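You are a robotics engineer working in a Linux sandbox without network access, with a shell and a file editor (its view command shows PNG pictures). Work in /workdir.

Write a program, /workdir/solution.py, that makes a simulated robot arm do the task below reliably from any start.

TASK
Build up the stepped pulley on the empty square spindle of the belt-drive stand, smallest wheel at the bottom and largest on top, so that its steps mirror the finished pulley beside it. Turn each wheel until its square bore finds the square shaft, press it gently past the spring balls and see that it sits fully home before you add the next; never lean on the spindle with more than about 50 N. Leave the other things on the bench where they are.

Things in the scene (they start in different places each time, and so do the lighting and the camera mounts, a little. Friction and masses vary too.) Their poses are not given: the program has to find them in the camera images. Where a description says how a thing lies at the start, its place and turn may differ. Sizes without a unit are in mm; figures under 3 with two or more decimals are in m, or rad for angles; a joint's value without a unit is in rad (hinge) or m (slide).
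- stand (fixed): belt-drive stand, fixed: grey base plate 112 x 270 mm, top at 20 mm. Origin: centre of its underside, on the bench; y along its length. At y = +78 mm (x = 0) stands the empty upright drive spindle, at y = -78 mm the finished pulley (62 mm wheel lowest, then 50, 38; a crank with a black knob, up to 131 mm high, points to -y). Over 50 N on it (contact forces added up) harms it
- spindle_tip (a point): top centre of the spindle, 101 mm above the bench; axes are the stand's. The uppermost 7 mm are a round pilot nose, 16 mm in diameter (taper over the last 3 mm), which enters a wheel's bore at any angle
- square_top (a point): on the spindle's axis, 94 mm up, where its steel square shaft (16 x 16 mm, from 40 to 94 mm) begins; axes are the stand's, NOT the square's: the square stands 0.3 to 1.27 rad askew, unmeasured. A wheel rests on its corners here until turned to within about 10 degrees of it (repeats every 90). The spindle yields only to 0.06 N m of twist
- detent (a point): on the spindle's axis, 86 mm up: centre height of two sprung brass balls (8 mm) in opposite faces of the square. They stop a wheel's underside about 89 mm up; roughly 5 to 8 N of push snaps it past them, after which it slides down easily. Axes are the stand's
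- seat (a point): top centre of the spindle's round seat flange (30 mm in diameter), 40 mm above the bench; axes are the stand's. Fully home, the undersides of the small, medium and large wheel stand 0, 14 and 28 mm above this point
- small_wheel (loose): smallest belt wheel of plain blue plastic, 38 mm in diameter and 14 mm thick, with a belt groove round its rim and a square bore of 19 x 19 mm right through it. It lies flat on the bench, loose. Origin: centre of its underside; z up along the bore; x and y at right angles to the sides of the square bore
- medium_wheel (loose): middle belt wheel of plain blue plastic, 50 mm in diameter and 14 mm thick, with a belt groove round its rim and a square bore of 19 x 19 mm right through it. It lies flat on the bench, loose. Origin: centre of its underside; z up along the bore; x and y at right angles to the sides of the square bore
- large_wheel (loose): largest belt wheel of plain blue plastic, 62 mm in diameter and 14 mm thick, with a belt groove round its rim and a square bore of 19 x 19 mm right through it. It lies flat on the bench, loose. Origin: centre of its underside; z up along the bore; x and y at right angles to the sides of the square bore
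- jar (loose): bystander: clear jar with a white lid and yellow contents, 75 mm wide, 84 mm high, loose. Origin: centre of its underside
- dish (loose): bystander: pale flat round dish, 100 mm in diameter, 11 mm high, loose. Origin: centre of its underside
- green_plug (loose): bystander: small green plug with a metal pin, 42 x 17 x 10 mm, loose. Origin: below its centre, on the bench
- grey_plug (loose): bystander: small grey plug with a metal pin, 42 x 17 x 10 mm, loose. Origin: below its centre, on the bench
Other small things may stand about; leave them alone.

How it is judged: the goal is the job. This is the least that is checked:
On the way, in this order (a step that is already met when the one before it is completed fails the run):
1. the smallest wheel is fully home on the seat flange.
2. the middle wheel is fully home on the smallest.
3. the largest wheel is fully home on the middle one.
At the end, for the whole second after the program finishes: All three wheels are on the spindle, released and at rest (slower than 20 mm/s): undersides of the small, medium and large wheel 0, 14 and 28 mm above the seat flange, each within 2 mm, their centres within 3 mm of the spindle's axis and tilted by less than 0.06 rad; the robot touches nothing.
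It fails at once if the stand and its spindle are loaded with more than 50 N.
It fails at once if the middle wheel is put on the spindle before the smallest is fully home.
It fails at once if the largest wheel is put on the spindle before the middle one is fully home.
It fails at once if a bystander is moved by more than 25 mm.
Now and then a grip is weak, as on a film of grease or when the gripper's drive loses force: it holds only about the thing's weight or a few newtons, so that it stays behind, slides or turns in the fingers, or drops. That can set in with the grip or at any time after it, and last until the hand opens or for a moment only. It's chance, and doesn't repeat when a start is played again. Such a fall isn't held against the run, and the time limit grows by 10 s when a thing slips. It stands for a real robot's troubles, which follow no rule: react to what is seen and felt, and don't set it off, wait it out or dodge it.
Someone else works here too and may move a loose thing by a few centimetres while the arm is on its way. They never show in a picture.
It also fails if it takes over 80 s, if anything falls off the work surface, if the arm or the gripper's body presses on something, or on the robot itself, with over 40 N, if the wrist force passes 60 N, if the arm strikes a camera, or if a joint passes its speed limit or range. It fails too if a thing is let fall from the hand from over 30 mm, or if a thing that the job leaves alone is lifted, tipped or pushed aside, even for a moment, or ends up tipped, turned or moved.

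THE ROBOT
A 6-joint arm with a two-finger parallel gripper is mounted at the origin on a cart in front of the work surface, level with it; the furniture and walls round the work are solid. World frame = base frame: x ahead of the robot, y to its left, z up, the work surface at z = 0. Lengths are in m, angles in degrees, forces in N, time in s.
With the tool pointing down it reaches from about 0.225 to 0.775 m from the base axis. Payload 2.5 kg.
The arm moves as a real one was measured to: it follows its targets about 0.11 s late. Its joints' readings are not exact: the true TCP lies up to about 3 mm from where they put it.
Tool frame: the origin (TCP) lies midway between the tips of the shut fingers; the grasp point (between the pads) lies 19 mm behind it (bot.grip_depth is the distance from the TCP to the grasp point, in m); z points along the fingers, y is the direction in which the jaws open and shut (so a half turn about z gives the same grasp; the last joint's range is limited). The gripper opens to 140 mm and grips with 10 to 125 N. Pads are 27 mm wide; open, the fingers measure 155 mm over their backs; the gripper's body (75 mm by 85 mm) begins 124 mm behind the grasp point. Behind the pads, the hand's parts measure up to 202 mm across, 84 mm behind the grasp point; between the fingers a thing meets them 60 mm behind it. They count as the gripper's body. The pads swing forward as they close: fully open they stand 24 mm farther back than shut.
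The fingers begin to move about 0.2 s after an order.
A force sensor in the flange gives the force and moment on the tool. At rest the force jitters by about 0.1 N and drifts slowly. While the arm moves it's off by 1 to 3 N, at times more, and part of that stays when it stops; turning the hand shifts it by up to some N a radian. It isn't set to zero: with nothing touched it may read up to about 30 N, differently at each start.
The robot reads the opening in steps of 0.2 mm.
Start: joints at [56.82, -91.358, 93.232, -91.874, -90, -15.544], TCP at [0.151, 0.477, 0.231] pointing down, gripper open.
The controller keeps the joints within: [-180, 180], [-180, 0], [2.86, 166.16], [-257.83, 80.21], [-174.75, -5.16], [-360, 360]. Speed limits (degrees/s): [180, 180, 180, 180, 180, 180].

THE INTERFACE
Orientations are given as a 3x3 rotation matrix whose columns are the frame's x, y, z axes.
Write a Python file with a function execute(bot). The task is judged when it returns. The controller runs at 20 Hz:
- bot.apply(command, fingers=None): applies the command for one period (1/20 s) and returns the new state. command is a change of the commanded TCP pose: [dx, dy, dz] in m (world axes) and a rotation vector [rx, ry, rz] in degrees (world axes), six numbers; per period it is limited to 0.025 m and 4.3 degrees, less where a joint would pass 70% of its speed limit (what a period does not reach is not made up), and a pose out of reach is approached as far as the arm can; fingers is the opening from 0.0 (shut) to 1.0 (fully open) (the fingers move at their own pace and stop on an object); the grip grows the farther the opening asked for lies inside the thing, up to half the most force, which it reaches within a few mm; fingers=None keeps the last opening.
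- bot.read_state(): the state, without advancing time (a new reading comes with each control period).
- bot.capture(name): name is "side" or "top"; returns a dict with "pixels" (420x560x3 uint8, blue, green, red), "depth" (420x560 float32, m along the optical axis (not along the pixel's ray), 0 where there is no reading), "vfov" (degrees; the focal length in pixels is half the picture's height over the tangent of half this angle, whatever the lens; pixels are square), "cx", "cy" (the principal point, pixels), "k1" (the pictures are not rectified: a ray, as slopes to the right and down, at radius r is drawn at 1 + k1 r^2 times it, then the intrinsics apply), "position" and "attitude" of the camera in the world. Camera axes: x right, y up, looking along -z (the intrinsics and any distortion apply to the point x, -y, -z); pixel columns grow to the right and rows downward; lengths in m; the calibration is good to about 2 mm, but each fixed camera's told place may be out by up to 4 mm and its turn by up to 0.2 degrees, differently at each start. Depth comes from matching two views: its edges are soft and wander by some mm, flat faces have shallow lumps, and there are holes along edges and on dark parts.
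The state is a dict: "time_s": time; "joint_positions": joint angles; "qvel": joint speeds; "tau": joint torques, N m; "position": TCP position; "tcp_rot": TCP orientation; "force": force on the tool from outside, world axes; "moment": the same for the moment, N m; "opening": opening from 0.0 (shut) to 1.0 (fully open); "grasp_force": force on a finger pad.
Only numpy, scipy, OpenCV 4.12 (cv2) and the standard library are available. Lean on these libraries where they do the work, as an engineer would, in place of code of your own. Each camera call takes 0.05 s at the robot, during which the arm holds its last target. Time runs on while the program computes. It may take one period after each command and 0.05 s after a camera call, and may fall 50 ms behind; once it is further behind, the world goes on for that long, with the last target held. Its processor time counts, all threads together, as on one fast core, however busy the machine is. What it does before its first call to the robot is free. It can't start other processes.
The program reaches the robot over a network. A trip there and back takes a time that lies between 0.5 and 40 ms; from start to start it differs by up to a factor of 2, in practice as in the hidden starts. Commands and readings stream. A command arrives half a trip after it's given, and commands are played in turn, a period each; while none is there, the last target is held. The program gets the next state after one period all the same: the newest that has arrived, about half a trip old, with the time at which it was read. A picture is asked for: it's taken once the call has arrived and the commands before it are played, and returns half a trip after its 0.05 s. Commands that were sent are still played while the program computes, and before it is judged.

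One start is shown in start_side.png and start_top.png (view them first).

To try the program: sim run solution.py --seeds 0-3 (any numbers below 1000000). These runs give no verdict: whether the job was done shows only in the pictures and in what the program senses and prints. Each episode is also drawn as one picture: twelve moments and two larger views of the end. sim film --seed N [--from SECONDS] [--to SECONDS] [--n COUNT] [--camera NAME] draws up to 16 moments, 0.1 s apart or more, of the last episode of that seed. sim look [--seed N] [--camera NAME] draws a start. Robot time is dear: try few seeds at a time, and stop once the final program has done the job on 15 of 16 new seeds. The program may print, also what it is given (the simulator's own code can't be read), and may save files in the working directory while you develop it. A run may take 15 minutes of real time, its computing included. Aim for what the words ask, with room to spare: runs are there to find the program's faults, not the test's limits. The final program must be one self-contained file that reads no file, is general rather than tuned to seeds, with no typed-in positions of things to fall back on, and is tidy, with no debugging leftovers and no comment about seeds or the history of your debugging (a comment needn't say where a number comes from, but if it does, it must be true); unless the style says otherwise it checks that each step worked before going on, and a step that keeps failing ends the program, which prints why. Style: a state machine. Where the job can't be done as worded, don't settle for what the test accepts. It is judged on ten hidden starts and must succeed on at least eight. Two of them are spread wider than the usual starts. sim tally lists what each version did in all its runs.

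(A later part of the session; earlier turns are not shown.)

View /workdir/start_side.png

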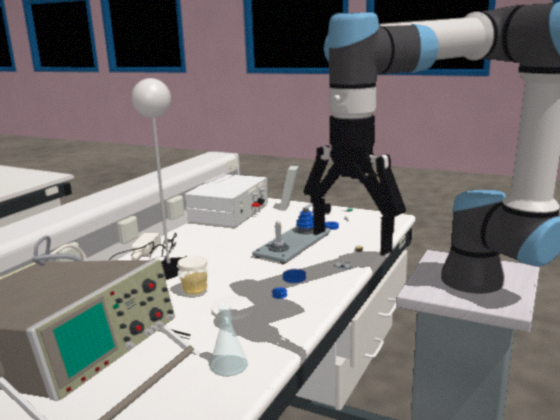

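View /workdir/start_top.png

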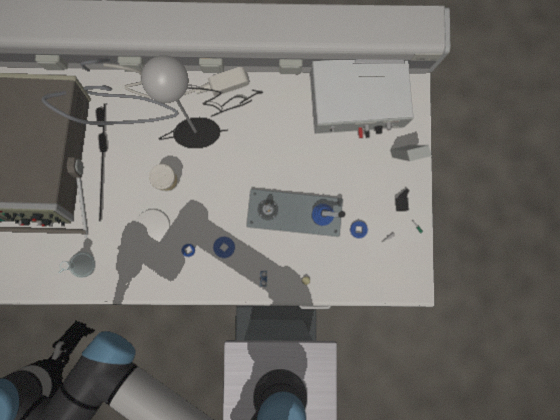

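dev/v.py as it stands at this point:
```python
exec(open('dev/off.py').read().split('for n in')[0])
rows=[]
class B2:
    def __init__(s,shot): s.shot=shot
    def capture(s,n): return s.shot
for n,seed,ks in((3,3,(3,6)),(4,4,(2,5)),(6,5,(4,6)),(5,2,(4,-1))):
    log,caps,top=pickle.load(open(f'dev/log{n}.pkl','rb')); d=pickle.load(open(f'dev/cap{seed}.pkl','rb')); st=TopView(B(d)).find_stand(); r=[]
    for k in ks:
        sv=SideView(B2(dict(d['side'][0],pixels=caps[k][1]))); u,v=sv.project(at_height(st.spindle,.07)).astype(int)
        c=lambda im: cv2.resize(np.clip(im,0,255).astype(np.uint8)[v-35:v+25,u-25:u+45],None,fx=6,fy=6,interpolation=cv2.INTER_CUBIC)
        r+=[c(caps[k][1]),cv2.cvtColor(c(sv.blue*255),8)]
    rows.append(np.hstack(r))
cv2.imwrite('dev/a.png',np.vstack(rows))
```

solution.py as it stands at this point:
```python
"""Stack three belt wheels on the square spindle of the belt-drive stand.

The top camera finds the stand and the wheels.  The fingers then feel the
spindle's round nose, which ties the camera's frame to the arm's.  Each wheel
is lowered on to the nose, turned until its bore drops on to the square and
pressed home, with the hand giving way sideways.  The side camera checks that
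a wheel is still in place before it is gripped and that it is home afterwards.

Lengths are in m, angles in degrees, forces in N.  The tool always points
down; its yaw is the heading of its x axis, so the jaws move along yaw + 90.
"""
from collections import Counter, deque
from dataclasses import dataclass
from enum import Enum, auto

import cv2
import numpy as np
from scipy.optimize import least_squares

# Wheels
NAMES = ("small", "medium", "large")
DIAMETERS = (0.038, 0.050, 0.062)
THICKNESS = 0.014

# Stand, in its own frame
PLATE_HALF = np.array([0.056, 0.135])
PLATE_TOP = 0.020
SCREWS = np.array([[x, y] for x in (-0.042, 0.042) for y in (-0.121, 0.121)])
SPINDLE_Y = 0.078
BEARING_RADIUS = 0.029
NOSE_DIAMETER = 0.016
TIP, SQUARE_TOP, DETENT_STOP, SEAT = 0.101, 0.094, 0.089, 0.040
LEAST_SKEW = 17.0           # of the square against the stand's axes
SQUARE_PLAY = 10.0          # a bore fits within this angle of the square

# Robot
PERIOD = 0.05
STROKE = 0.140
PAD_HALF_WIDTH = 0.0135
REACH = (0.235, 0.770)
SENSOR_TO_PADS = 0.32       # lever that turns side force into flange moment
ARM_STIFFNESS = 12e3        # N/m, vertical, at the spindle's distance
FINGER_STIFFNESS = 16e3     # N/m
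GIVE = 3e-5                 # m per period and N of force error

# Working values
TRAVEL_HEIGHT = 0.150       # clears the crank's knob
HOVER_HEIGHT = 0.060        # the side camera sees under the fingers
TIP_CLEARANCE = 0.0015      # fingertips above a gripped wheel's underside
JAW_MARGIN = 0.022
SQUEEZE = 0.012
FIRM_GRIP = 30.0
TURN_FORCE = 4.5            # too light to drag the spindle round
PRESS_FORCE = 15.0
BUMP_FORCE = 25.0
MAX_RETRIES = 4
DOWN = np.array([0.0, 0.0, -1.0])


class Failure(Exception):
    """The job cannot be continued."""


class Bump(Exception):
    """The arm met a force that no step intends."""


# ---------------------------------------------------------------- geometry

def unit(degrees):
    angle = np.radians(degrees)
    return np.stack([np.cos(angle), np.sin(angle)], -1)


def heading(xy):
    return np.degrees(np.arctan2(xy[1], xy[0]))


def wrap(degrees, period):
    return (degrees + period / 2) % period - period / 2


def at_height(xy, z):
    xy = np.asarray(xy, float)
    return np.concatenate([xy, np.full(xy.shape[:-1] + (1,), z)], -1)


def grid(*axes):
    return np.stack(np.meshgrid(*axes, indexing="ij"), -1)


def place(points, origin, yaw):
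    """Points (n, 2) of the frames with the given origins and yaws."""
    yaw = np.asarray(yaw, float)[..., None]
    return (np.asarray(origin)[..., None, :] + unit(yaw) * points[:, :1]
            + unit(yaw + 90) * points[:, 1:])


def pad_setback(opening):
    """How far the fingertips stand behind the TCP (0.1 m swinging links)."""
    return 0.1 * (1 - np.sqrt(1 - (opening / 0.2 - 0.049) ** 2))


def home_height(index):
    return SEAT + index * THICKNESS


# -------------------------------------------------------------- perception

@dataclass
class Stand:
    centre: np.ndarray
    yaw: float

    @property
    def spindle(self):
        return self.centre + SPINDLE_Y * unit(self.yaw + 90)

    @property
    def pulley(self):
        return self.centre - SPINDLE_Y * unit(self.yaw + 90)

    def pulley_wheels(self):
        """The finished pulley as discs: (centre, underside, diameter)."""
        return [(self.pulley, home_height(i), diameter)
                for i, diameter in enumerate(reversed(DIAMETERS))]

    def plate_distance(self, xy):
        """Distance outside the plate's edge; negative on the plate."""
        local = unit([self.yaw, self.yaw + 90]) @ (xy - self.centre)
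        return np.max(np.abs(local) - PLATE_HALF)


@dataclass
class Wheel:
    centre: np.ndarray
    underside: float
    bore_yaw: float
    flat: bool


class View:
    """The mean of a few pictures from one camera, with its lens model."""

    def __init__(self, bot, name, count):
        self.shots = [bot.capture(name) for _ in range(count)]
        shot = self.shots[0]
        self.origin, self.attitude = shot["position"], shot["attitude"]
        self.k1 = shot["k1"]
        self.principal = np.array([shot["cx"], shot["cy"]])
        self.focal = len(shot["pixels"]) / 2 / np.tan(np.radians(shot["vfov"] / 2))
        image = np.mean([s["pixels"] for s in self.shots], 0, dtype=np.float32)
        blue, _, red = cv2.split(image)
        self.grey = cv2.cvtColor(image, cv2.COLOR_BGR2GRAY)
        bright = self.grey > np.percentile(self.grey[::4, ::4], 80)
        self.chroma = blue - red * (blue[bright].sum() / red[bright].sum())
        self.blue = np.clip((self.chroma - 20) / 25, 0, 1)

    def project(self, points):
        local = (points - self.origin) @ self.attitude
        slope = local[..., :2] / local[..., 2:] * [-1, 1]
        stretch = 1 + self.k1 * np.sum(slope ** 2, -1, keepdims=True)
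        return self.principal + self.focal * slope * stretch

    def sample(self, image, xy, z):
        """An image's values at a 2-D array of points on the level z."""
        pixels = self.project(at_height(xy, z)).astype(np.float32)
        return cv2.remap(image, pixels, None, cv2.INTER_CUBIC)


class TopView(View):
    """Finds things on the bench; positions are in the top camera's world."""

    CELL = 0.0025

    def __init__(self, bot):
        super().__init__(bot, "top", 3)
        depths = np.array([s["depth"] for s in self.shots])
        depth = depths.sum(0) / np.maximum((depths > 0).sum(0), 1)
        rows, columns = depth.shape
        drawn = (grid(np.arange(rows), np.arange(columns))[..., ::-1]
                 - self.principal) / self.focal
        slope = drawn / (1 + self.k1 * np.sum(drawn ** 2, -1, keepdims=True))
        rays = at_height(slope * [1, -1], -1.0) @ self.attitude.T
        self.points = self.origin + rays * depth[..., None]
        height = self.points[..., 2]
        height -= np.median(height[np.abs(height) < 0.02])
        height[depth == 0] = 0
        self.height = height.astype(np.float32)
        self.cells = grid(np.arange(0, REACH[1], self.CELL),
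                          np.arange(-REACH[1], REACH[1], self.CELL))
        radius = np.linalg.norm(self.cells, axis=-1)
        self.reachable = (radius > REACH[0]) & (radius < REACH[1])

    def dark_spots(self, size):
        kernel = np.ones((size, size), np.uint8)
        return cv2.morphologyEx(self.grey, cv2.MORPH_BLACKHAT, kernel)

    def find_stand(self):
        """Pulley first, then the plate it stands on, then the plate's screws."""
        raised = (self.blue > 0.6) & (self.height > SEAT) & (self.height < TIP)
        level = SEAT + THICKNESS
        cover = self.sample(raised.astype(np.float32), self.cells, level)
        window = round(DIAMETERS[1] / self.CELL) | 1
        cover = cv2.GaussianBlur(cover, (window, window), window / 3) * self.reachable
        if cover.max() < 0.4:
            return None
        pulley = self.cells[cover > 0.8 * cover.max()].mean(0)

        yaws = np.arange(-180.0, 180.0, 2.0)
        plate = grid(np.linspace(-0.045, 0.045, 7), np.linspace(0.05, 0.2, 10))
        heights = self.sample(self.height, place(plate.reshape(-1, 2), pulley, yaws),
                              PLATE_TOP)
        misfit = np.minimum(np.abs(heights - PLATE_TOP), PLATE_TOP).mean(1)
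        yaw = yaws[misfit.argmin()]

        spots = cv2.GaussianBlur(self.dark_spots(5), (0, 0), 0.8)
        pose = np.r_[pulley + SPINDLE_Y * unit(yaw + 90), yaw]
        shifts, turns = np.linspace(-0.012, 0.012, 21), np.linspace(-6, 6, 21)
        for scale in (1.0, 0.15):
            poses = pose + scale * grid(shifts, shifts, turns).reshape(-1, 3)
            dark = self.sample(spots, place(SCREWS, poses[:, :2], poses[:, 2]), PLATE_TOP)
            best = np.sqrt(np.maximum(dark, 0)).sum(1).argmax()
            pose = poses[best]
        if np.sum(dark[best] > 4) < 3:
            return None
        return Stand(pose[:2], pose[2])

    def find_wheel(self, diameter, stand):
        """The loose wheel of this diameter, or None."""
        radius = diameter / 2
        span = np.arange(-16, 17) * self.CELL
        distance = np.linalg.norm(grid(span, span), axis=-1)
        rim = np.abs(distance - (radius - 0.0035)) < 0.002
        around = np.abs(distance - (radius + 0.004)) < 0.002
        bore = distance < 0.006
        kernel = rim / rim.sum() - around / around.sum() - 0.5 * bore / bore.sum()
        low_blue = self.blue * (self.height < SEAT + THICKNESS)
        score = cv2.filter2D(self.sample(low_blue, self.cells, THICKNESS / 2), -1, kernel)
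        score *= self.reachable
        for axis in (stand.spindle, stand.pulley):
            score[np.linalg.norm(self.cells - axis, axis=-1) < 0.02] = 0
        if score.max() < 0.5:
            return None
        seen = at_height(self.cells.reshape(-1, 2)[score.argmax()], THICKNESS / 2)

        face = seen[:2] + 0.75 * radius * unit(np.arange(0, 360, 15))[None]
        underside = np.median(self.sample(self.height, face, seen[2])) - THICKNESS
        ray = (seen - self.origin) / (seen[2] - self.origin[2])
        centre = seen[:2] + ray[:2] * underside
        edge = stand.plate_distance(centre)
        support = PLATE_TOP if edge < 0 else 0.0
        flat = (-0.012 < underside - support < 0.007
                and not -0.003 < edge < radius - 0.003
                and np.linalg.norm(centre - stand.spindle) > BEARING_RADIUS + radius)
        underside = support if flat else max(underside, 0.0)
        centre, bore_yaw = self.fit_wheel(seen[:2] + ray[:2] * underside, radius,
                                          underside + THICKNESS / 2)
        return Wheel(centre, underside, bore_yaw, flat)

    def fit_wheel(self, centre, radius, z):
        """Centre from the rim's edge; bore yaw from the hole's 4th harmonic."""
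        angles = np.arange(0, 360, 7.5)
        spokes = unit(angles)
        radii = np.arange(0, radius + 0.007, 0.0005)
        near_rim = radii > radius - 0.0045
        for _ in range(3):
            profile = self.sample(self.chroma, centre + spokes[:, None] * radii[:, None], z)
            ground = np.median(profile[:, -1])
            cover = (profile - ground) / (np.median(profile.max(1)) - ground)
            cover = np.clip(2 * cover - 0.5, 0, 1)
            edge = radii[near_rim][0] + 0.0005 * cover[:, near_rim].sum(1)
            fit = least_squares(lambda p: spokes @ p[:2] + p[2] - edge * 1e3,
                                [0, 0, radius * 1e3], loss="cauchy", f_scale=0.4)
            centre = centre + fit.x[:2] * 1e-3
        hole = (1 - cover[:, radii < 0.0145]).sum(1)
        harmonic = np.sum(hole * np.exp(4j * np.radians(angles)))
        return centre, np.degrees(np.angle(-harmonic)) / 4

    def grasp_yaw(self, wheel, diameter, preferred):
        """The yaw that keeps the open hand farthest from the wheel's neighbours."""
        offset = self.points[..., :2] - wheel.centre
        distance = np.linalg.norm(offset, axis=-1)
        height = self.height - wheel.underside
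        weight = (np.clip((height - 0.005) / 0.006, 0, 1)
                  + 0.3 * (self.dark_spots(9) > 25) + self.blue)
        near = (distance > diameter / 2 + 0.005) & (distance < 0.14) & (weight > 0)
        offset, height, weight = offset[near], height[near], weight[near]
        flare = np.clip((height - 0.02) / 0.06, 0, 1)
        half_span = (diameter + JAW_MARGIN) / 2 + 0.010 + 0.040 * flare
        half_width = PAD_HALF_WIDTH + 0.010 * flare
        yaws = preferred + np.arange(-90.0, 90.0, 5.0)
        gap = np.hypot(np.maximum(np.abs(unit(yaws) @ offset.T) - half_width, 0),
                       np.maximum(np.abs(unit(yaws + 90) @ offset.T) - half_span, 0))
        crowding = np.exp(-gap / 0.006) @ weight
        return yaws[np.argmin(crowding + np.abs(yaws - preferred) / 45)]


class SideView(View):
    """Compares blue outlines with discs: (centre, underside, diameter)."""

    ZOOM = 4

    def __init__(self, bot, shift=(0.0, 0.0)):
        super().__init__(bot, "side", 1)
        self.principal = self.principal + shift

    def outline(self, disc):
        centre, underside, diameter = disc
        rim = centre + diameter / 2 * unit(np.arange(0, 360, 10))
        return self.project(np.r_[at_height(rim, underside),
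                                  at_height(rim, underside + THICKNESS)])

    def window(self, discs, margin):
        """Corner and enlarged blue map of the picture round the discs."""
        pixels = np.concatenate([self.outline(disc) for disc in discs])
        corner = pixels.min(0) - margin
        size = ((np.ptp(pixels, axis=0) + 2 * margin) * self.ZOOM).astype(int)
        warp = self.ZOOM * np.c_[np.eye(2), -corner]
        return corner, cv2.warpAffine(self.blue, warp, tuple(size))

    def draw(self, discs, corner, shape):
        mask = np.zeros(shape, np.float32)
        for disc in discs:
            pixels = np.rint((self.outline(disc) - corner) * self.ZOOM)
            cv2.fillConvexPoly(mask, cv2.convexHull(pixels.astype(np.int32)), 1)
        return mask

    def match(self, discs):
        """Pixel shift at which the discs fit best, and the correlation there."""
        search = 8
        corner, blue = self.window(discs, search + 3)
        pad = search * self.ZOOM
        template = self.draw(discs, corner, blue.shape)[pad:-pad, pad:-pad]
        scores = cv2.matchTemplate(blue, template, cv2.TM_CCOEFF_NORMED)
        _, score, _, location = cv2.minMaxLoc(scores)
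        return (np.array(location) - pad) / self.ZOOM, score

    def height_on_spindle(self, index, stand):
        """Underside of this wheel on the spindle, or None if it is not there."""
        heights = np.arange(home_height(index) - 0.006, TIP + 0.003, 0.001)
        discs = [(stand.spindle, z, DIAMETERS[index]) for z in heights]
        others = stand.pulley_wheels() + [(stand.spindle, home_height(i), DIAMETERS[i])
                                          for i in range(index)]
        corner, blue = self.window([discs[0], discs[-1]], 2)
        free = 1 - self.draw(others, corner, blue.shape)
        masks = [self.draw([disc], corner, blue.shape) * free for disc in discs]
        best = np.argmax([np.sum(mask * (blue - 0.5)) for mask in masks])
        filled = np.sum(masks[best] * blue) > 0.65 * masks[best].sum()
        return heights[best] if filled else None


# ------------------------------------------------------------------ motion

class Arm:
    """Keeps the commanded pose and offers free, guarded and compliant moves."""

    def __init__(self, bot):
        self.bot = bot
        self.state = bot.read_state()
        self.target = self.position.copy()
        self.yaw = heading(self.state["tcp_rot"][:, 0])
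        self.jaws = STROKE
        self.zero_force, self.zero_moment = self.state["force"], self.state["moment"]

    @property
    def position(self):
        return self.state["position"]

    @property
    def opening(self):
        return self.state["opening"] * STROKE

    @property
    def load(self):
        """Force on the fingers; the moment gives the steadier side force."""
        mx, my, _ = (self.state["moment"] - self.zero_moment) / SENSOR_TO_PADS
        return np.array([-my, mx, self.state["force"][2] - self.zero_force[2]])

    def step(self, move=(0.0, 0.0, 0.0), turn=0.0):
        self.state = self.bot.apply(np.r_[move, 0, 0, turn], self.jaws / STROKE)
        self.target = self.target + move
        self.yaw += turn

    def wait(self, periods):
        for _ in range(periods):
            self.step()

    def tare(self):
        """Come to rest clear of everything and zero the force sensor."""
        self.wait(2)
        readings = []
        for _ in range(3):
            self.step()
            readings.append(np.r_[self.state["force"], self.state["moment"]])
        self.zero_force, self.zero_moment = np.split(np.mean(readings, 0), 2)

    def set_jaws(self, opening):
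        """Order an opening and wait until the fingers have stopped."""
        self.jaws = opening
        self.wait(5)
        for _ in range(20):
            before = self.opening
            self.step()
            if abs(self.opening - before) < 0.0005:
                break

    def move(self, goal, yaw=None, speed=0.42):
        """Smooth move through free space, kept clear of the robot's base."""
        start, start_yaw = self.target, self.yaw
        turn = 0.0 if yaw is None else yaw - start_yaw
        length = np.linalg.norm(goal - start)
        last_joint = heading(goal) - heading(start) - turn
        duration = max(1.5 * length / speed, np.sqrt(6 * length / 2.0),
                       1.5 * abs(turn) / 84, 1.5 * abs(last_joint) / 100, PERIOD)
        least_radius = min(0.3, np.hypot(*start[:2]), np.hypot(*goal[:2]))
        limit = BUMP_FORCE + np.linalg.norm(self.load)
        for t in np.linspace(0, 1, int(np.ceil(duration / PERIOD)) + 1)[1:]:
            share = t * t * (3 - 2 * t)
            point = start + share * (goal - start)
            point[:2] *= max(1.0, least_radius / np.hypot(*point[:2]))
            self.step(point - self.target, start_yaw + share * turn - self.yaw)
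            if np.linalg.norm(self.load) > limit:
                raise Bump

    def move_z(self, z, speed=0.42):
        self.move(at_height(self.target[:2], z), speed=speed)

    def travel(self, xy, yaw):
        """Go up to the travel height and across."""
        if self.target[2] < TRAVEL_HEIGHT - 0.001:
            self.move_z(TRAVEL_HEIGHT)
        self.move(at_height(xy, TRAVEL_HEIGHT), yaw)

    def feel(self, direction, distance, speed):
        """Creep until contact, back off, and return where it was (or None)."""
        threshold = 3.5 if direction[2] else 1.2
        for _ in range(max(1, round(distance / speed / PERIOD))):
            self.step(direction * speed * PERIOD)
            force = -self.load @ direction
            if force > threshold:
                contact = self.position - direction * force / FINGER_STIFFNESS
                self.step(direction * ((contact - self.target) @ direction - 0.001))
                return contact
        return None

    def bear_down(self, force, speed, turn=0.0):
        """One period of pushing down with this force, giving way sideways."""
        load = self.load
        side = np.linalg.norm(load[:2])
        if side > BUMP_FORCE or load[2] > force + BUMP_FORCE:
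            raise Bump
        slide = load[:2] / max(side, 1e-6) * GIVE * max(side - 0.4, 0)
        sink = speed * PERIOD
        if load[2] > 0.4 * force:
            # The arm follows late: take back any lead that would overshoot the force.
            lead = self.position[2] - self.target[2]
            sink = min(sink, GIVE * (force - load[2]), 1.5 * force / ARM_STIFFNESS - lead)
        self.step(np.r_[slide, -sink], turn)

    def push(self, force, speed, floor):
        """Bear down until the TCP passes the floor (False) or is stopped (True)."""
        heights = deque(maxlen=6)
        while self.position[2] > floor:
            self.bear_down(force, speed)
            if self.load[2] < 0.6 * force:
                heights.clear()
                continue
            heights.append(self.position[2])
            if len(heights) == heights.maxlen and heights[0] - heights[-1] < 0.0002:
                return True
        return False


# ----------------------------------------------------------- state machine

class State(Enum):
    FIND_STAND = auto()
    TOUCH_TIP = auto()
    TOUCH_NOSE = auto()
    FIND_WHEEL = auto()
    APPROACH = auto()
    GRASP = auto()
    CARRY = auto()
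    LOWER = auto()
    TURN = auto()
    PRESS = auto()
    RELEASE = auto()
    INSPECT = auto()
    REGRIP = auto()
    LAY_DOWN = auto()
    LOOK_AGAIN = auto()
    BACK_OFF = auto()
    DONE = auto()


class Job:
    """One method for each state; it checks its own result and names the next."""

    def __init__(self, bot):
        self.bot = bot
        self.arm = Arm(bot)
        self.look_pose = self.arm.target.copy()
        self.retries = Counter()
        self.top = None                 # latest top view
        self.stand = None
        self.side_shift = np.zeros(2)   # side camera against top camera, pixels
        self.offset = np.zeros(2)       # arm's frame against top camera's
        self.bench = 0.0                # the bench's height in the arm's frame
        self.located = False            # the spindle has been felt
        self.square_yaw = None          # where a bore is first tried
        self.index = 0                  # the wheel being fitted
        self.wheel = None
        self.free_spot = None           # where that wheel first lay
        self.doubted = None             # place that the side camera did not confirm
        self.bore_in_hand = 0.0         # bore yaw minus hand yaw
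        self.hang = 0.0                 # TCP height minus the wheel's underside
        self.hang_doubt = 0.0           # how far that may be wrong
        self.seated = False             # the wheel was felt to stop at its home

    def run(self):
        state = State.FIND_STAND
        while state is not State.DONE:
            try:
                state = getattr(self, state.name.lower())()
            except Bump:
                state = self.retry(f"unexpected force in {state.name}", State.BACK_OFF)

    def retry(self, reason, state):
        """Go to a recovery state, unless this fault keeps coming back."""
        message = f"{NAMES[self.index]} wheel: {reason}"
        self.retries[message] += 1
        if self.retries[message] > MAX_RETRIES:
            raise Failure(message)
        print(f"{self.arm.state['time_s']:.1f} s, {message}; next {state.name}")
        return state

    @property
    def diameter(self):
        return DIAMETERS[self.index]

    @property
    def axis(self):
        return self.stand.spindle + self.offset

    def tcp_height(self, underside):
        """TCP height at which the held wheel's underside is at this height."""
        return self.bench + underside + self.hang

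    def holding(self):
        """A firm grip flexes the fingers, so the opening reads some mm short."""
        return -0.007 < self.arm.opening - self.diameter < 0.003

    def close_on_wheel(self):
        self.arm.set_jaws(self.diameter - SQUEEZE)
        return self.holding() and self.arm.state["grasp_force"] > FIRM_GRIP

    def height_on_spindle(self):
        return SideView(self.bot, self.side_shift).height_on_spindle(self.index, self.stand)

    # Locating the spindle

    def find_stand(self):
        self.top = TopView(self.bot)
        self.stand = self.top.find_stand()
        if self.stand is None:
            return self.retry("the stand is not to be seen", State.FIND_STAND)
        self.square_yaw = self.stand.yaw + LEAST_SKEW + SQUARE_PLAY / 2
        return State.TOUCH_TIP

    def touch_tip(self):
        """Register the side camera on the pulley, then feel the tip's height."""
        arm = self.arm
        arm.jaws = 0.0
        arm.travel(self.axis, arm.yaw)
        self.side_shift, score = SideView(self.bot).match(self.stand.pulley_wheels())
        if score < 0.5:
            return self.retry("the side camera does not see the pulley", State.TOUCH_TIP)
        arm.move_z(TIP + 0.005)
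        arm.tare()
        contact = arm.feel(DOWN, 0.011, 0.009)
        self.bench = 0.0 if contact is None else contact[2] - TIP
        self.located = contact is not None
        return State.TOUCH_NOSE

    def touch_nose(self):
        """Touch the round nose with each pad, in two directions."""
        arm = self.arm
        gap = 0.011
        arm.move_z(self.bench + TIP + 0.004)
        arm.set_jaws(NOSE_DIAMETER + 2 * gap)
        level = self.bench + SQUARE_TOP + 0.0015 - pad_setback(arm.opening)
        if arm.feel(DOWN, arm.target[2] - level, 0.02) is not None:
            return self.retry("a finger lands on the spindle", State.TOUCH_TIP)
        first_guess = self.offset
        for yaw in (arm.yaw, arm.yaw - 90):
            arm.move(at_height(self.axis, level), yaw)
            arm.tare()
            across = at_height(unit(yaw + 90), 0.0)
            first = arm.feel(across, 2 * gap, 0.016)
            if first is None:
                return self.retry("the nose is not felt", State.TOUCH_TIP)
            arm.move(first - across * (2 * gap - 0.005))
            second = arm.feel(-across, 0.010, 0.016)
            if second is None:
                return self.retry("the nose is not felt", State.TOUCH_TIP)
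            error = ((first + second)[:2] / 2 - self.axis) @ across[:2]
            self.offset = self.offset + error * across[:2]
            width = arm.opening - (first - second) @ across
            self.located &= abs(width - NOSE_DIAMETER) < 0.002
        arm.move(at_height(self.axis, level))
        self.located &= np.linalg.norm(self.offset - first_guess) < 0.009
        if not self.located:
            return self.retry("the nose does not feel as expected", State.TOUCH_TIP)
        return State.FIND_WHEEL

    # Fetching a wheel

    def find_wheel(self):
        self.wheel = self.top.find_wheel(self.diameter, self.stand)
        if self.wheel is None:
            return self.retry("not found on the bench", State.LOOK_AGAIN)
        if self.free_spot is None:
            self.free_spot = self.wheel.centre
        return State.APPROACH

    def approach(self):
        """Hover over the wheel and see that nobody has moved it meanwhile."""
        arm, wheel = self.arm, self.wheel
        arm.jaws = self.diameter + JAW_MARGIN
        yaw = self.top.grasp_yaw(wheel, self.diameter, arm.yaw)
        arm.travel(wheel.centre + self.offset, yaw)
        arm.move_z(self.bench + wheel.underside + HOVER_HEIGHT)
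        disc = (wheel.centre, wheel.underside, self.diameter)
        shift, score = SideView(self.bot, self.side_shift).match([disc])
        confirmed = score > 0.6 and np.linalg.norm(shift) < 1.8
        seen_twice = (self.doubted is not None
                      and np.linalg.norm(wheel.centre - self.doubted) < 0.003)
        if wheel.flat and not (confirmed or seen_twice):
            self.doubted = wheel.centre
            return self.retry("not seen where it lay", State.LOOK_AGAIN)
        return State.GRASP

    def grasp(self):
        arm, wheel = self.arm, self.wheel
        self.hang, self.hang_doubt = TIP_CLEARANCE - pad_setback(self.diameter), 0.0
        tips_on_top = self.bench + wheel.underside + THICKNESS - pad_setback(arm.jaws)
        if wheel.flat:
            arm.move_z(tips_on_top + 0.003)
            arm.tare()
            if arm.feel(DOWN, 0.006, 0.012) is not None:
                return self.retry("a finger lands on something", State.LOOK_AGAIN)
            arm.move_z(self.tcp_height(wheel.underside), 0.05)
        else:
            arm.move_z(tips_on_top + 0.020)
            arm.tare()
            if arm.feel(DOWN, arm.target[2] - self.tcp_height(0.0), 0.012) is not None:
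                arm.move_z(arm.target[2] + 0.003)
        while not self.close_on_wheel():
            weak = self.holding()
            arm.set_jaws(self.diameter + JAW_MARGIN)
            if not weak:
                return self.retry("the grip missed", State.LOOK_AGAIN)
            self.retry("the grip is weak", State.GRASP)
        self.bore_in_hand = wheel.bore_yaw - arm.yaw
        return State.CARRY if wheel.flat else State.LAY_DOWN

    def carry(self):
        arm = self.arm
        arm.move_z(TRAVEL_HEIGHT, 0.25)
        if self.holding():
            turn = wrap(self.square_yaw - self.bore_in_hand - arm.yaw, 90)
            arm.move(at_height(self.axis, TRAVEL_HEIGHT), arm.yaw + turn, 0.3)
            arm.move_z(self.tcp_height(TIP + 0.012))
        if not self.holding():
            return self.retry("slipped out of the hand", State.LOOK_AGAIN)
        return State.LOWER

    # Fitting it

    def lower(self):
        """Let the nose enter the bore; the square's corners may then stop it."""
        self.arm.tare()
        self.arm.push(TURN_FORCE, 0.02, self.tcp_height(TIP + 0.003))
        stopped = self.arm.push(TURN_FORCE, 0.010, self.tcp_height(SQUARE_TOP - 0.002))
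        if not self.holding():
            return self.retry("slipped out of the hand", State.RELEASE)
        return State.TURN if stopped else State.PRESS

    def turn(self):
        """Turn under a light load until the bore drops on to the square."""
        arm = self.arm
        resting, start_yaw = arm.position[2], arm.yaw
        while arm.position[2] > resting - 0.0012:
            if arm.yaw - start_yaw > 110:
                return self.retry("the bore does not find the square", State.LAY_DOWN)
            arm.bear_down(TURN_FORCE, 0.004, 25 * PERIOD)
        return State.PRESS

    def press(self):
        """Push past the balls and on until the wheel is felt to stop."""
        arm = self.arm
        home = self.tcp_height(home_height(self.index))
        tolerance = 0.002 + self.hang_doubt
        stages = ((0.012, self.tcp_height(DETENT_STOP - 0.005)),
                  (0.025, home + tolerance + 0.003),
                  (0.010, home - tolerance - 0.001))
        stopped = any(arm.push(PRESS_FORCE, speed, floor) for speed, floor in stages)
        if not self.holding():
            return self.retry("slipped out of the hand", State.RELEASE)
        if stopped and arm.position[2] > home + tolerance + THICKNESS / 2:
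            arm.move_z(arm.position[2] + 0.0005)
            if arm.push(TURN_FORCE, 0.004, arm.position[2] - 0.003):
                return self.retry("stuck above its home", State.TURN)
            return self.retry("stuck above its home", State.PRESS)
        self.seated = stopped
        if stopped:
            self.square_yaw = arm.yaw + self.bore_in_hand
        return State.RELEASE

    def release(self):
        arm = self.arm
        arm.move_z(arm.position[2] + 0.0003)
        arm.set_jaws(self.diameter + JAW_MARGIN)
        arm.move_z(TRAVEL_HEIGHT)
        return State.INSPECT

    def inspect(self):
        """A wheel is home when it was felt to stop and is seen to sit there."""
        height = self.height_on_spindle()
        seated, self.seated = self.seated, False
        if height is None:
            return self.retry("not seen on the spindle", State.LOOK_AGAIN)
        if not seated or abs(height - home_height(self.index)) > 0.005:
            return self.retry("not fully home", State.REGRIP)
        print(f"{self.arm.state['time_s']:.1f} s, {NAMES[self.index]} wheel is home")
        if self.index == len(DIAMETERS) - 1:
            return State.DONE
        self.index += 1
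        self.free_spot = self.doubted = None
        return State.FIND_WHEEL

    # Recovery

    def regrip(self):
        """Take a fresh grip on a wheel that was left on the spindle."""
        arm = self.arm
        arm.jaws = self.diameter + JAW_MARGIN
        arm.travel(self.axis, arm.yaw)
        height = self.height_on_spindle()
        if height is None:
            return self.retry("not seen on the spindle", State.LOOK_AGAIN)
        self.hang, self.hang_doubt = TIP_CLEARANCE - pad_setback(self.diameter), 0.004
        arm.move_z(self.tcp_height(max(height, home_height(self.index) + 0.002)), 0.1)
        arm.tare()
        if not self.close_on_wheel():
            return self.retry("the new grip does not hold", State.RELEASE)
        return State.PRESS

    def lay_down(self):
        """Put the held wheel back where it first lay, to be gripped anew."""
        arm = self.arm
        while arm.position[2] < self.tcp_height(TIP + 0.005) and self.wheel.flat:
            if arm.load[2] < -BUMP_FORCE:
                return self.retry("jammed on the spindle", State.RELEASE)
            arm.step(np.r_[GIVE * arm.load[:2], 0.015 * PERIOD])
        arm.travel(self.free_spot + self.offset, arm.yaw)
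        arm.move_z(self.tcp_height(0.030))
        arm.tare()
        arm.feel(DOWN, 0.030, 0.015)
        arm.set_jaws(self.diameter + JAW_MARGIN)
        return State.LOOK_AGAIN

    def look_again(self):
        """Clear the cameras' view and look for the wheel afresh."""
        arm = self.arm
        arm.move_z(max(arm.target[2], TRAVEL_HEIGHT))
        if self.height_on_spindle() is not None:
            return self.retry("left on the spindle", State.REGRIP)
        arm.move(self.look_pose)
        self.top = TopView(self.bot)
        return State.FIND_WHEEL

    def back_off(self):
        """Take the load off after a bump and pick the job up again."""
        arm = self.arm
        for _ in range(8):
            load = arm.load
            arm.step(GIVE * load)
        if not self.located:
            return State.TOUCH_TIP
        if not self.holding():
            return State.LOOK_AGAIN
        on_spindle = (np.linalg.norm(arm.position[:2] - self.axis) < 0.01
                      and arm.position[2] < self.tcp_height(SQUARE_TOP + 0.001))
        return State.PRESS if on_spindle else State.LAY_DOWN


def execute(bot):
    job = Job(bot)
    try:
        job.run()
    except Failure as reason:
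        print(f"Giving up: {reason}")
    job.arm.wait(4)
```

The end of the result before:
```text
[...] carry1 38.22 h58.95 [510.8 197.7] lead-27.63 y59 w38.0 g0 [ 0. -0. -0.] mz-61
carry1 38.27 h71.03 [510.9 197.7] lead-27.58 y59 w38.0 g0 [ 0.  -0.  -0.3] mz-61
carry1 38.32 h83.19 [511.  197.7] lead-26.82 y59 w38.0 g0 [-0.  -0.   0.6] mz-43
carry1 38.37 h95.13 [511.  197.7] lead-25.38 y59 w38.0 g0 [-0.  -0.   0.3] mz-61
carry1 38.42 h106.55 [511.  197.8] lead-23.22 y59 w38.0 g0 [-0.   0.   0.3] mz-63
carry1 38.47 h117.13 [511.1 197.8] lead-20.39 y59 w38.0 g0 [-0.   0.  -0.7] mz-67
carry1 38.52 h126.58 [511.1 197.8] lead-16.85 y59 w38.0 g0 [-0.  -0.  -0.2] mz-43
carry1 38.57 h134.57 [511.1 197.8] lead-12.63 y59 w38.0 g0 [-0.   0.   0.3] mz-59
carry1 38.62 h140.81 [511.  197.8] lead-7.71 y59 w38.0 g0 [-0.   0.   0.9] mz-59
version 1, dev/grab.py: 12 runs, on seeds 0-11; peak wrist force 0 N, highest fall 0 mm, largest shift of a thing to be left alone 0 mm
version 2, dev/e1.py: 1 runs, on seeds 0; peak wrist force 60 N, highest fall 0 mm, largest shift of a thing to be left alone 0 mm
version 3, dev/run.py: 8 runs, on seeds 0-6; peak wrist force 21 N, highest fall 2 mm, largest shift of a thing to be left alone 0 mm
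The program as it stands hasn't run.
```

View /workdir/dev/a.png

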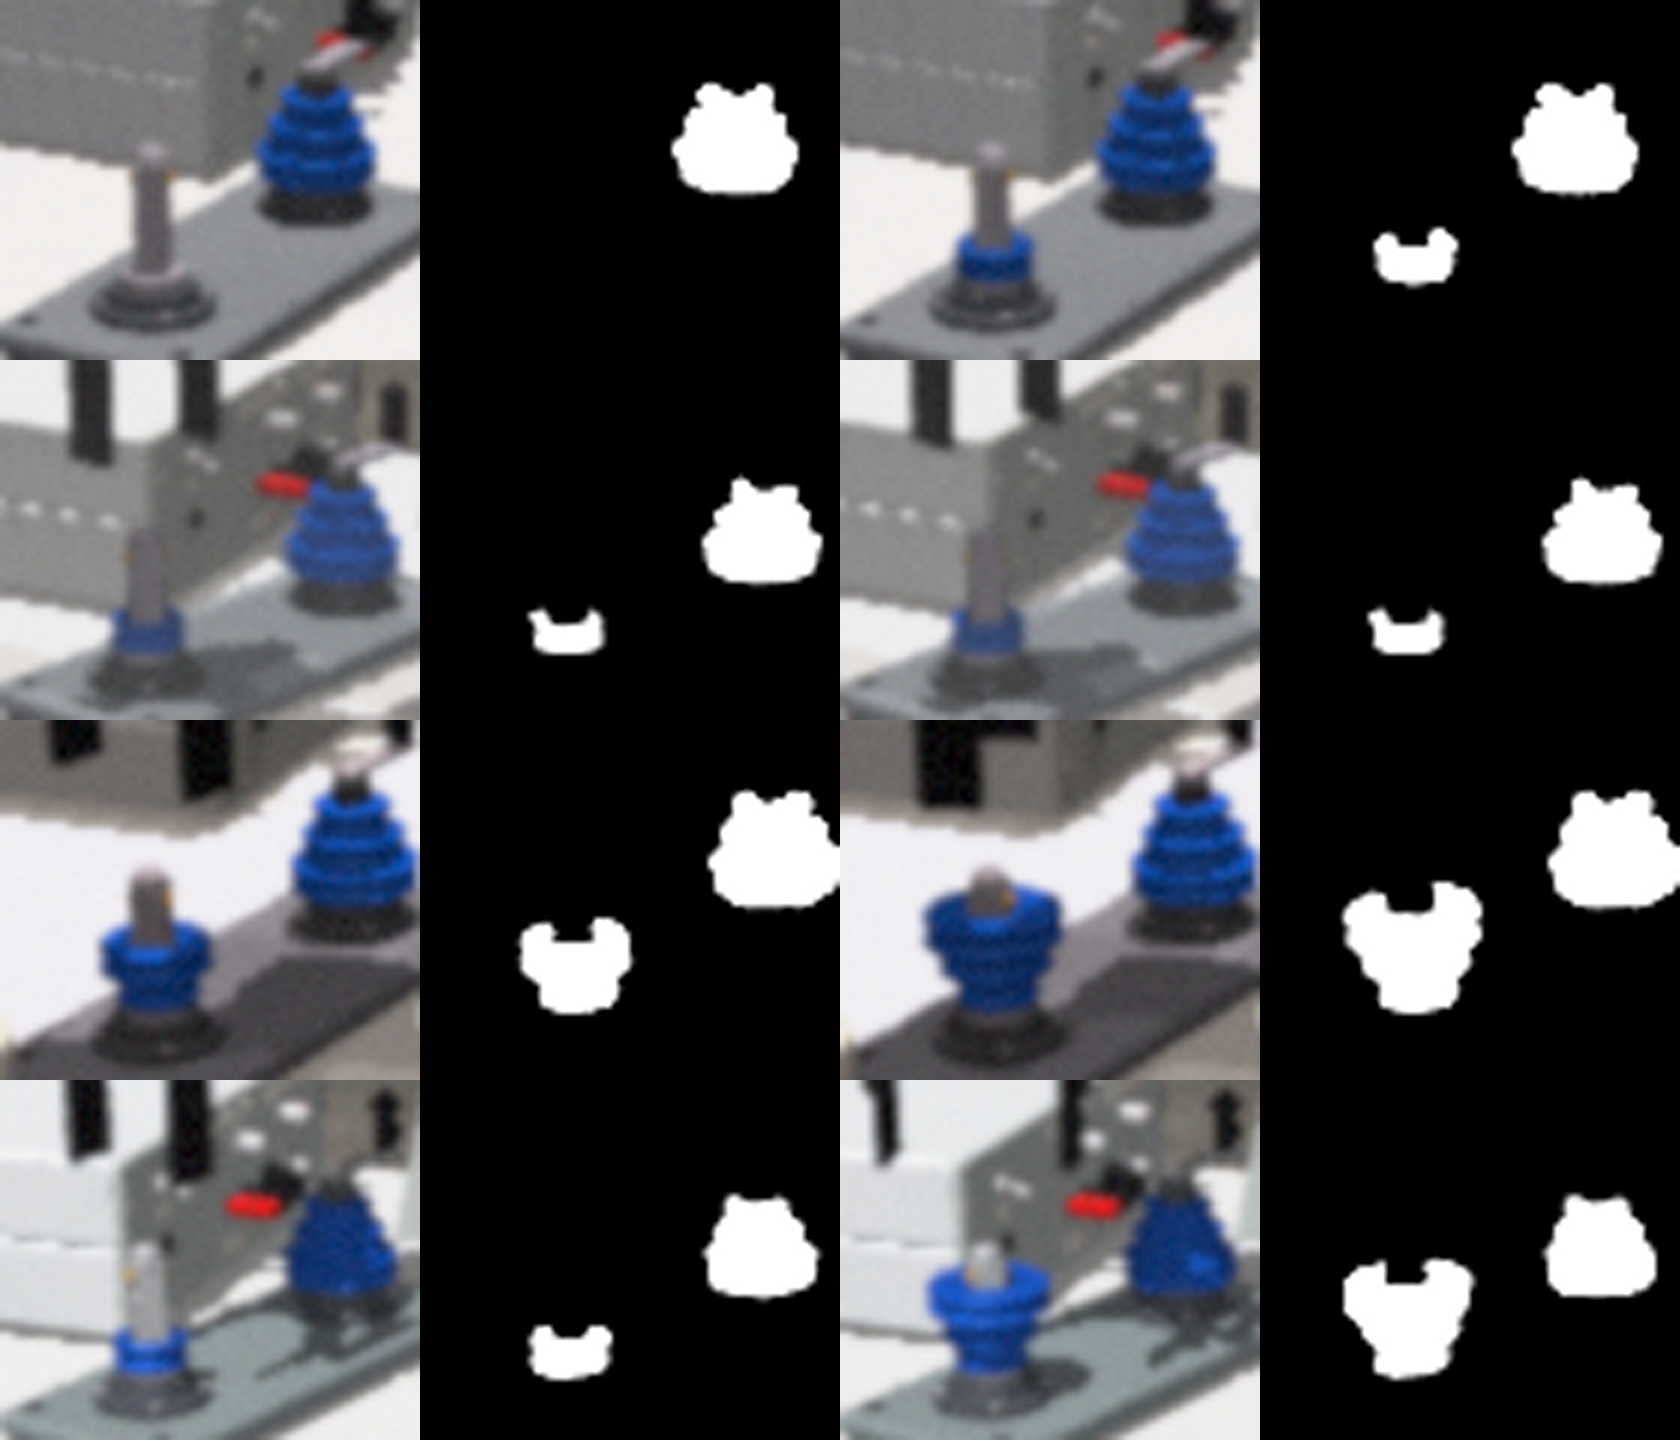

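```bash
cd /workdir; python3 - <<'E'
s=open('solution.py').read()
def rep(a,b):
    global s
    assert s.count(a)==1,(s.count(a),a)
    s=s.replace(a,b)
def between(a,b,new):
    global s
    i=s.index(a); j=s.index(b,i); s=s[:i]+new+s[j:]
rep("NOSE_DIAMETER = 0.016\n","NOSE_DIAMETER = 0.016\nSHAFT_DIAGONAL = 0.023\n")
rep('''    """The arm met a force that no step intends."""
''','''    """The arm met a force that no step intends."""


class Lost(Exception):
    """The wheel has left the fingers."""
''')
between("    def pulley_wheels(self):","    def plate_distance",'''    def pulley_wheels(self):
        return [Cylinder(self.pulley, diameter, home_height(i))
                for i, diameter in enumerate(reversed(DIAMETERS))]

''')
rep('''@dataclass
class Stand:''','''@dataclass
class Cylinder:
    centre: np.ndarray
    diameter: float
    underside: float
    length: float = THICKNESS

    def shaft(self):
        """The part of the spindle that stands above this wheel."""
        top = self.underside + self.length
        return Cylinder(self.centre, SHAFT_DIAGONAL, top, max(TIP - top, 0.0))


@dataclass
class Stand:''')
between("class SideView","# ------------------------------------------------------------------ motion",'''class SideView(View):
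    """Compares what is blue with the outlines of upright cylinders."""

    ZOOM = 4

    def __init__(self, bot, shift=(0.0, 0.0)):
        super().__init__(bot, "side", 1)
        self.principal = self.principal + shift

    def outline(self, part):
        rim = part.centre + part.diameter / 2 * unit(np.arange(0, 360, 10))
        return self.project(np.r_[at_height(rim, part.underside),
                                  at_height(rim, part.underside + part.length)])

    def window(self, parts, margin):
        """Corner and enlarged blue map of the picture round the parts."""
        pixels = np.concatenate([self.outline(part) for part in parts])
        corner = pixels.min(0) - margin
        size = ((np.ptp(pixels, axis=0) + 2 * margin) * self.ZOOM).astype(int)
        warp = self.ZOOM * np.c_[np.eye(2), -corner]
        return corner, cv2.warpAffine(self.blue, warp, tuple(size))

    def draw(self, parts, left_out, corner, shape):
        mask = np.zeros(shape, np.float32)
        for value, group in ((1, parts), (0, left_out)):
            for part in group:
                pixels = np.rint((self.outline(part) - corner) * self.ZOOM)
                cv2.fillConvexPoly(mask, cv2.convexHull(pixels.astype(np.int32)), value)
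        return mask

    def match(self, parts, left_out=()):
        """Pixel shift at which the parts fit best, and the correlation there."""
        search = 8
        corner, blue = self.window(parts, search + 3)
        pad = search * self.ZOOM
        template = self.draw(parts, left_out, corner, blue.shape)[pad:-pad, pad:-pad]
        scores = cv2.matchTemplate(blue, template, cv2.TM_CCOEFF_NORMED)
        _, score, _, location = cv2.minMaxLoc(scores)
        return (np.array(location) - pad) / self.ZOOM, score

    def height_on_spindle(self, index, stand):
        """Underside of this wheel on the spindle, or None if it is not seen there."""
        heights = np.arange(home_height(index) - 0.005, TIP + 0.003, 0.001)
        guesses = [Cylinder(stand.spindle, DIAMETERS[index], z) for z in heights]
        others = stand.pulley_wheels() + [
            Cylinder(stand.spindle, DIAMETERS[i], home_height(i)) for i in range(index)]
        corner, blue = self.window([guesses[0], guesses[-1]], 2)
        free = 1 - self.draw(others, (), corner, blue.shape)
        masks = [self.draw([guess], [guess.shaft()], corner, blue.shape) * free
                 for guess in guesses]
        best = np.argmax([np.sum(mask * (blue - 0.5)) for mask in masks])
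        filled = np.sum(masks[best] * blue) > 0.55 * masks[best].sum()
        return heights[best] if filled else None


''')
rep('''        self.jaws = STROKE
''','''        self.jaws = STROKE
        self.holding = False
''')
rep('''    @property
    def load(self):''','''    @property
    def firm(self):
        return self.state["grasp_force"] > FIRM_GRIP

    @property
    def load(self):''')
rep('''        self.yaw += turn

''','''        self.yaw += turn
        if self.holding and self.opening < self.jaws + 0.002 and self.state["grasp_force"] < 1:
            self.holding = False
            raise Lost

''')
rep('''        self.jaws = opening
        self.wait(5)''','''        self.jaws, self.holding = opening, False
        self.wait(5)''')
rep('''    def move(self, goal, yaw=None, speed=0.42):
        """Smooth move through free space, kept clear of the robot's base."""''','''    def grip(self, diameter):
        """Close on a wheel; the fingers flex, so the opening reads some mm short."""
        self.set_jaws(diameter - SQUEEZE)
        self.holding = -0.007 < self.opening - diameter < 0.003

    def move(self, goal, yaw=None, speed=0.42, until=lambda: False):
        """Smooth move through free space, kept clear of the robot's base."""''')
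rep('''                raise Bump

    def move_z(self, z, speed=0.42):
        self.move(at_height(self.target[:2], z), speed=speed)
''','''                raise Bump
            if until():
                break

    def move_z(self, z, **options):
        self.move(at_height(self.target[:2], z), **options)
''')
rep('''    def push(self, force''','''    def draw_up(self, z):
        """Rise slowly, giving way sideways; False if something holds the hand."""
        while self.position[2] < z:
            if self.load[2] < -BUMP_FORCE:
                return False
            self.step(np.r_[GIVE * self.load[:2], 0.02 * PERIOD])
        return True

    def push(self, force''')
rep("    GRASP = auto()\n","    DESCEND = auto()\n    GRIP = auto()\n    LIFT = auto()\n")
rep("    LAY_DOWN = auto()\n","    TAKE_OFF = auto()\n    LAY_DOWN = auto()\n")
rep("# where that wheel first lay","# where that wheel last lay on the bench")
rep('''        self.hang = 0.0                 # TCP height minus the wheel's underside
        self.hang_doubt = 0.0           # how far that may be wrong
        self.seated = False             # the wheel was felt to stop at its home
''','''        self.grip_doubt = 0.0           # how unsure its height in the hand is
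        self.stop_height = None         # where the wheel was felt to stop
''')
rep('''State.BACK_OFF)

    def retry''','''State.BACK_OFF)
            except Lost:
                state = self.retry("slipped out of the hand", State.LOOK_AGAIN)

    def retry''')
between("    def tcp_height(self","    def height_on_spindle(self):",'''    def tcp_height(self, underside):
        """TCP height at which the held wheel's underside is at this height."""
        return self.bench + underside + TIP_CLEARANCE - pad_setback(self.diameter)

''')
rep('''        self.side_shift, score = SideView(self.bot).match(self.stand.pulley_wheels())
''','''        pulley = self.stand.pulley_wheels()
        self.side_shift, score = SideView(self.bot).match(pulley, [pulley[-1].shaft()])
''')
rep('''        if self.free_spot is None:
''','''        if self.free_spot is None or (self.wheel.flat and self.wheel.underside == 0):
''')
rep('''        disc = (wheel.centre, wheel.underside, self.diameter)
        shift, score = SideView(self.bot, self.side_shift).match([disc])
        confirmed = score > 0.6 and np.linalg.norm(shift) < 1.8
''','''        expected = Cylinder(wheel.centre, self.diameter, wheel.underside)
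        shift, score = SideView(self.bot, self.side_shift).match([expected])
        confirmed = score > 0.6 and np.linalg.norm(shift) < 1.6
''')
between("        return State.GRASP\n\n    def grasp","def execute",'''        return State.DESCEND

    def descend(self):
        """Go down round the wheel, slowly wherever a fingertip might land."""
        arm, wheel = self.arm, self.wheel
        tips_on_top = self.bench + wheel.underside + THICKNESS - pad_setback(arm.jaws)
        if wheel.flat:
            arm.move_z(tips_on_top + 0.003)
            arm.tare()
            if arm.feel(DOWN, 0.008, 0.012) is not None:
                return self.retry("a finger lands on something", State.LOOK_AGAIN)
            arm.move_z(self.tcp_height(wheel.underside), speed=0.05)
        else:
            arm.move_z(tips_on_top + 0.020)
            arm.tare()
            if arm.feel(DOWN, arm.target[2] - self.tcp_height(0.0), 0.012) is not None:
                arm.move_z(arm.target[2] + 0.002)
        return State.GRIP

    def grip(self):
        arm = self.arm
        arm.grip(self.diameter)
        if not arm.holding:
            return self.retry("the grip missed", State.LOOK_AGAIN)
        if not arm.firm:
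            arm.set_jaws(self.diameter + JAW_MARGIN)
            return self.retry("the grip is weak", State.GRIP)
        self.bore_in_hand, self.grip_doubt = self.wheel.bore_yaw - arm.yaw, 0.0
        return State.LIFT if self.wheel.flat else State.LAY_DOWN

    def lift(self):
        arm = self.arm
        arm.move_z(TRAVEL_HEIGHT, speed=0.25, until=lambda: not arm.firm)
        if not arm.firm:
            return self.retry("the grip gives way", State.LAY_DOWN)
        return State.CARRY

    def carry(self):
        arm = self.arm
        turn = wrap(self.square_yaw - self.bore_in_hand - arm.yaw, 90)
        arm.move(at_height(self.axis, TRAVEL_HEIGHT), arm.yaw + turn, speed=0.3)
        arm.move_z(self.tcp_height(TIP + 0.012))
        return State.LOWER

    # Fitting it

    def lower(self):
        """Let the nose enter the bore; the square's corners may then stop it."""
        arm = self.arm
        arm.tare()
        stopped = (arm.push(TURN_FORCE, 0.020, self.tcp_height(TIP + 0.003))
                   or arm.push(TURN_FORCE, 0.010, self.tcp_height(SQUARE_TOP - 0.002)))
        return State.TURN if stopped else State.PRESS

    def turn(self):
        """Turn under a light load until the bore drops on to the square."""
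        arm = self.arm
        resting, start_yaw = arm.position[2], arm.yaw
        while arm.position[2] > resting - 0.0012:
            if arm.yaw - start_yaw > 110:
                return self.retry("the bore does not find the square", State.TAKE_OFF)
            arm.bear_down(TURN_FORCE, 0.004, 25 * PERIOD)
        return State.PRESS

    def press(self):
        """Push past the balls and on until the wheel is felt to stop."""
        arm = self.arm
        home = self.tcp_height(home_height(self.index))
        past_balls = self.tcp_height(DETENT_STOP - 0.005)
        stages = ((0.012, past_balls),
                  (0.025, home + self.grip_doubt + 0.005),
                  (0.010, home - self.grip_doubt - 0.003))
        stopped = any(arm.push(PRESS_FORCE, speed, floor) for speed, floor in stages)
        if stopped and arm.position[2] > past_balls:
            arm.move_z(arm.position[2] + 0.0005)
            still = arm.push(TURN_FORCE, 0.004, arm.position[2] - 0.003)
            return self.retry("stuck on the corners", State.TURN if still else State.PRESS)
        self.stop_height = arm.position[2] - self.tcp_height(0.0) if stopped else None
        self.square_yaw = arm.yaw + self.bore_in_hand
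        return State.RELEASE

    def release(self):
        arm = self.arm
        arm.move_z(arm.position[2] + 0.0003)
        arm.set_jaws(self.diameter + JAW_MARGIN)
        arm.move_z(TRAVEL_HEIGHT)
        return State.INSPECT

    def inspect(self):
        """A wheel is home when it was felt to stop and is seen to sit there.

        If the side camera cannot see it, the stop must be at just the right height.
        """
        home = home_height(self.index)
        seen = self.height_on_spindle()
        felt, self.stop_height = self.stop_height, None
        if seen is None:
            if felt is None or abs(felt - home) > 0.002:
                return self.retry("not seen on the spindle", State.LOOK_AGAIN)
        elif felt is None or abs(seen - home) > 0.007:
            return self.retry("not fully home", State.REGRIP)
        evidence = "felt" if seen is None else "felt and seen"
        print(f"{self.arm.state['time_s']:.1f} s, {NAMES[self.index]} wheel: {evidence} home")
        if self.index == len(DIAMETERS) - 1:
            return State.DONE
        self.index += 1
        self.free_spot = self.doubted = None
        return State.FIND_WHEEL

    # Recovery

    def regrip(self):
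        """Take a fresh grip on a wheel that was left on the spindle."""
        arm = self.arm
        arm.jaws = self.diameter + JAW_MARGIN
        arm.travel(self.axis, arm.yaw)
        height = self.height_on_spindle()
        if height is None:
            return self.retry("not seen on the spindle", State.LOOK_AGAIN)
        lowest = home_height(self.index) + 0.001
        arm.move_z(self.tcp_height(np.clip(height, lowest, SQUARE_TOP)), speed=0.12)
        arm.tare()
        arm.grip(self.diameter)
        self.grip_doubt = 0.003
        if not (arm.holding and arm.firm):
            return self.retry("the new grip does not hold", State.RELEASE)
        return State.PRESS

    def take_off(self):
        """Lift a wheel that will not go on clear of the spindle."""
        if not self.arm.draw_up(self.tcp_height(TIP + 0.005)):
            return self.retry("jammed on the spindle", State.RELEASE)
        return State.LAY_DOWN

    def lay_down(self):
        """Put the held wheel down on a free spot, to be gripped anew."""
        arm = self.arm
        spot = self.free_spot + self.offset
        if np.linalg.norm(arm.target[:2] - spot) > 0.005:
            arm.travel(spot, arm.yaw)
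        clearance = 0.015 if self.wheel.flat else 0.035
        arm.move_z(self.tcp_height(clearance), speed=0.15)
        arm.tare()
        arm.feel(DOWN, clearance, 0.015)
        return State.LOOK_AGAIN

    def look_again(self):
        """Open the hand, clear the cameras' view and look for the wheel afresh."""
        arm = self.arm
        arm.set_jaws(self.diameter + JAW_MARGIN)
        arm.move_z(max(arm.target[2], TRAVEL_HEIGHT))
        if self.height_on_spindle() is not None:
            return self.retry("left on the spindle", State.REGRIP)
        arm.move(self.look_pose)
        self.top = TopView(self.bot)
        return State.FIND_WHEEL

    def back_off(self):
        """Take the load off after a bump and pick the job up again."""
        arm = self.arm
        arm.step(np.clip(arm.position - arm.target, -0.014, 0.014))
        for _ in range(8):
            arm.step(GIVE * arm.load)
        if not self.located:
            return State.TOUCH_TIP
        if not arm.holding:
            return State.LOOK_AGAIN
        if np.linalg.norm(arm.position[:2] - self.axis) > 0.015:
            return State.LAY_DOWN
        on_square = arm.position[2] < self.tcp_height(SQUARE_TOP - 0.002)
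        return State.PRESS if on_square else State.TAKE_OFF


''')
rep('''        arm.set_jaws(self.diameter + JAW_MARGIN)
        arm.move_z(max(arm''','''        if arm.jaws < self.diameter:
            arm.set_jaws(self.diameter + JAW_MARGIN)
        arm.move_z(max(arm''')
open('solution.py','w').write(s)
E
cat > dev/v.py <<'E'
exec(open('dev/off.py').read().split('for n in')[0])
class B2:
    def __init__(s,shot): s.shot=shot
    def capture(s,n): return s.shot
for n,seed in((1,0),(2,1),(3,3),(4,4),(6,5),(5,2),(7,6)):
    log,caps,top=pickle.load(open(f'dev/log{n}.pkl','rb')); d=pickle.load(open(f'dev/cap{seed}.pkl','rb')); t=TopView(B(d)); st=t.find_stand()
    sv=lambda k,sh=(0,0): SideView(B2(dict(d['side'][0],pixels=caps[k][1])),sh)
    p=st.pulley_wheels(); sh,sc=sv(0).match(p,[p[-1].shaft()])
    print(seed,sh,round(sc,2),[sv(0,sh).match([Cylinder(t.find_wheel(D,st).centre,D,0)])[0] for D in DIAMETERS])
    t0=time.process_time()
    print('    ',[(round(caps[k][0]),[None if (h:=sv(k,sh).height_on_spindle(i,st)) is None else round(h*1e3) for i in range(3)]) for k in range(min(len(caps),11))], (time.process_time()-t0)/33)
E
python3 dev/v.py
```

```text
0 [0.5 3. ] 0.92 [array([ 0.75, -0.25]), array([0.5, 0. ]), array([ 0.25, -0.5 ])]
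     [(2, [None, None, None]), (12, [None, None, None]), (24, [40, None, None]), (26, [40, None, None]), (35, [52, 54, None]), (37, [52, 54, None]), (46, [65, 69, 67])] 0.005342321151515151
1 [ 0.5 -1. ] 0.92 [array([ 0.25, -0.5 ]), array([-0.25, -0.25]), array([ 0.  , -0.25])]
     [(2, [None, None, None]), (13, [None, None, None]), (23, [41, None, None]), (25, [42, None, None]), (34, [50, 55, None]), (36, [50, 56, None]), (45, [62, 70, 70])] 0.005489555303030302
3 [-0.5 -1.5] 0.94 [array([0.5, 4. ]), array([ 0.5 , -0.25]), array([ 0.  , -0.25])]
     [(2, [None, None, None]), (13, [None, None, None]), (13, [None, None, None]), (18, [None, None, None]), (28, [40, None, None]), (28, [40, None, None]), (30, [41, None, None]), (33, [40, None, None]), (33, [40, None, None]), (35, [41, None, None]), (38, [40, None, None])] 0.008302753939393944
4 [-2.25  0.75] 0.93 [array([0.5 , 0.25]), array([ 1. , -0.5]), array([0.75, 0.  ])]
     [(3, [None, None, None]), (12, [None, None, None]), (24, [40, None, None]), (24, [39, None, None]), (27, [41, None, None]), (29, [39, None, None]), (29, [40, None, None]), (32, [41, None, None]), (35, [40, None, None]), (35, [39, None, None]), (38, [41, None, None])] 0.008168656484848482
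5 [-0.25 -0.25] 0.93 [array([ 0.  , -0.25]), array([ 0.25, -0.25]), array([ 0.25, -0.25])]
     [(2, [None, None, None]), (12, [None, None, None]), (23, [41, None, None]), (25, [41, None, None]), (34, [54, 55, None]), (36, [54, 55, None]), (44, [63, 69, 67]), (45, [63, 69, 67]), (45, [63, 69, 67]), (45, [63, 69, 67]), (45, [63, 69, 67])] 0.008479239666666671
2 [-1.25  2.25] 0.91 [array([-4.25, -2.75]), array([ 0.25, -0.5 ]), array([ 0. , -0.5])]
     [(3, [None, None, None]), (13, [None, None, None]), (14, [None, None, None]), (18, [None, None, None]), (30, [41, None, None]), (31, [41, None, None]), (34, [41, None, None]), (36, [41, None, None]), (39, [41, None, None]), (43, [41, None, None]), (52, [53, 57, None])] 0.008132841757575757
6 [ 0.   -0.25] 0.93 [array([0.25, 0.  ]), array([-0.25,  0.  ]), array([0.25, 0.25])]
     [(3, [None, None, None]), (12, [None, None, None]), (24, [40, None, None]), (26, [None, None, None]), (37, [53, 55, None]), (38, [55, 56, None]), (41, [55, 56, None]), (47, [55, 56, None]), (56, [61, 70, 69])] 0.006563759727272724
```

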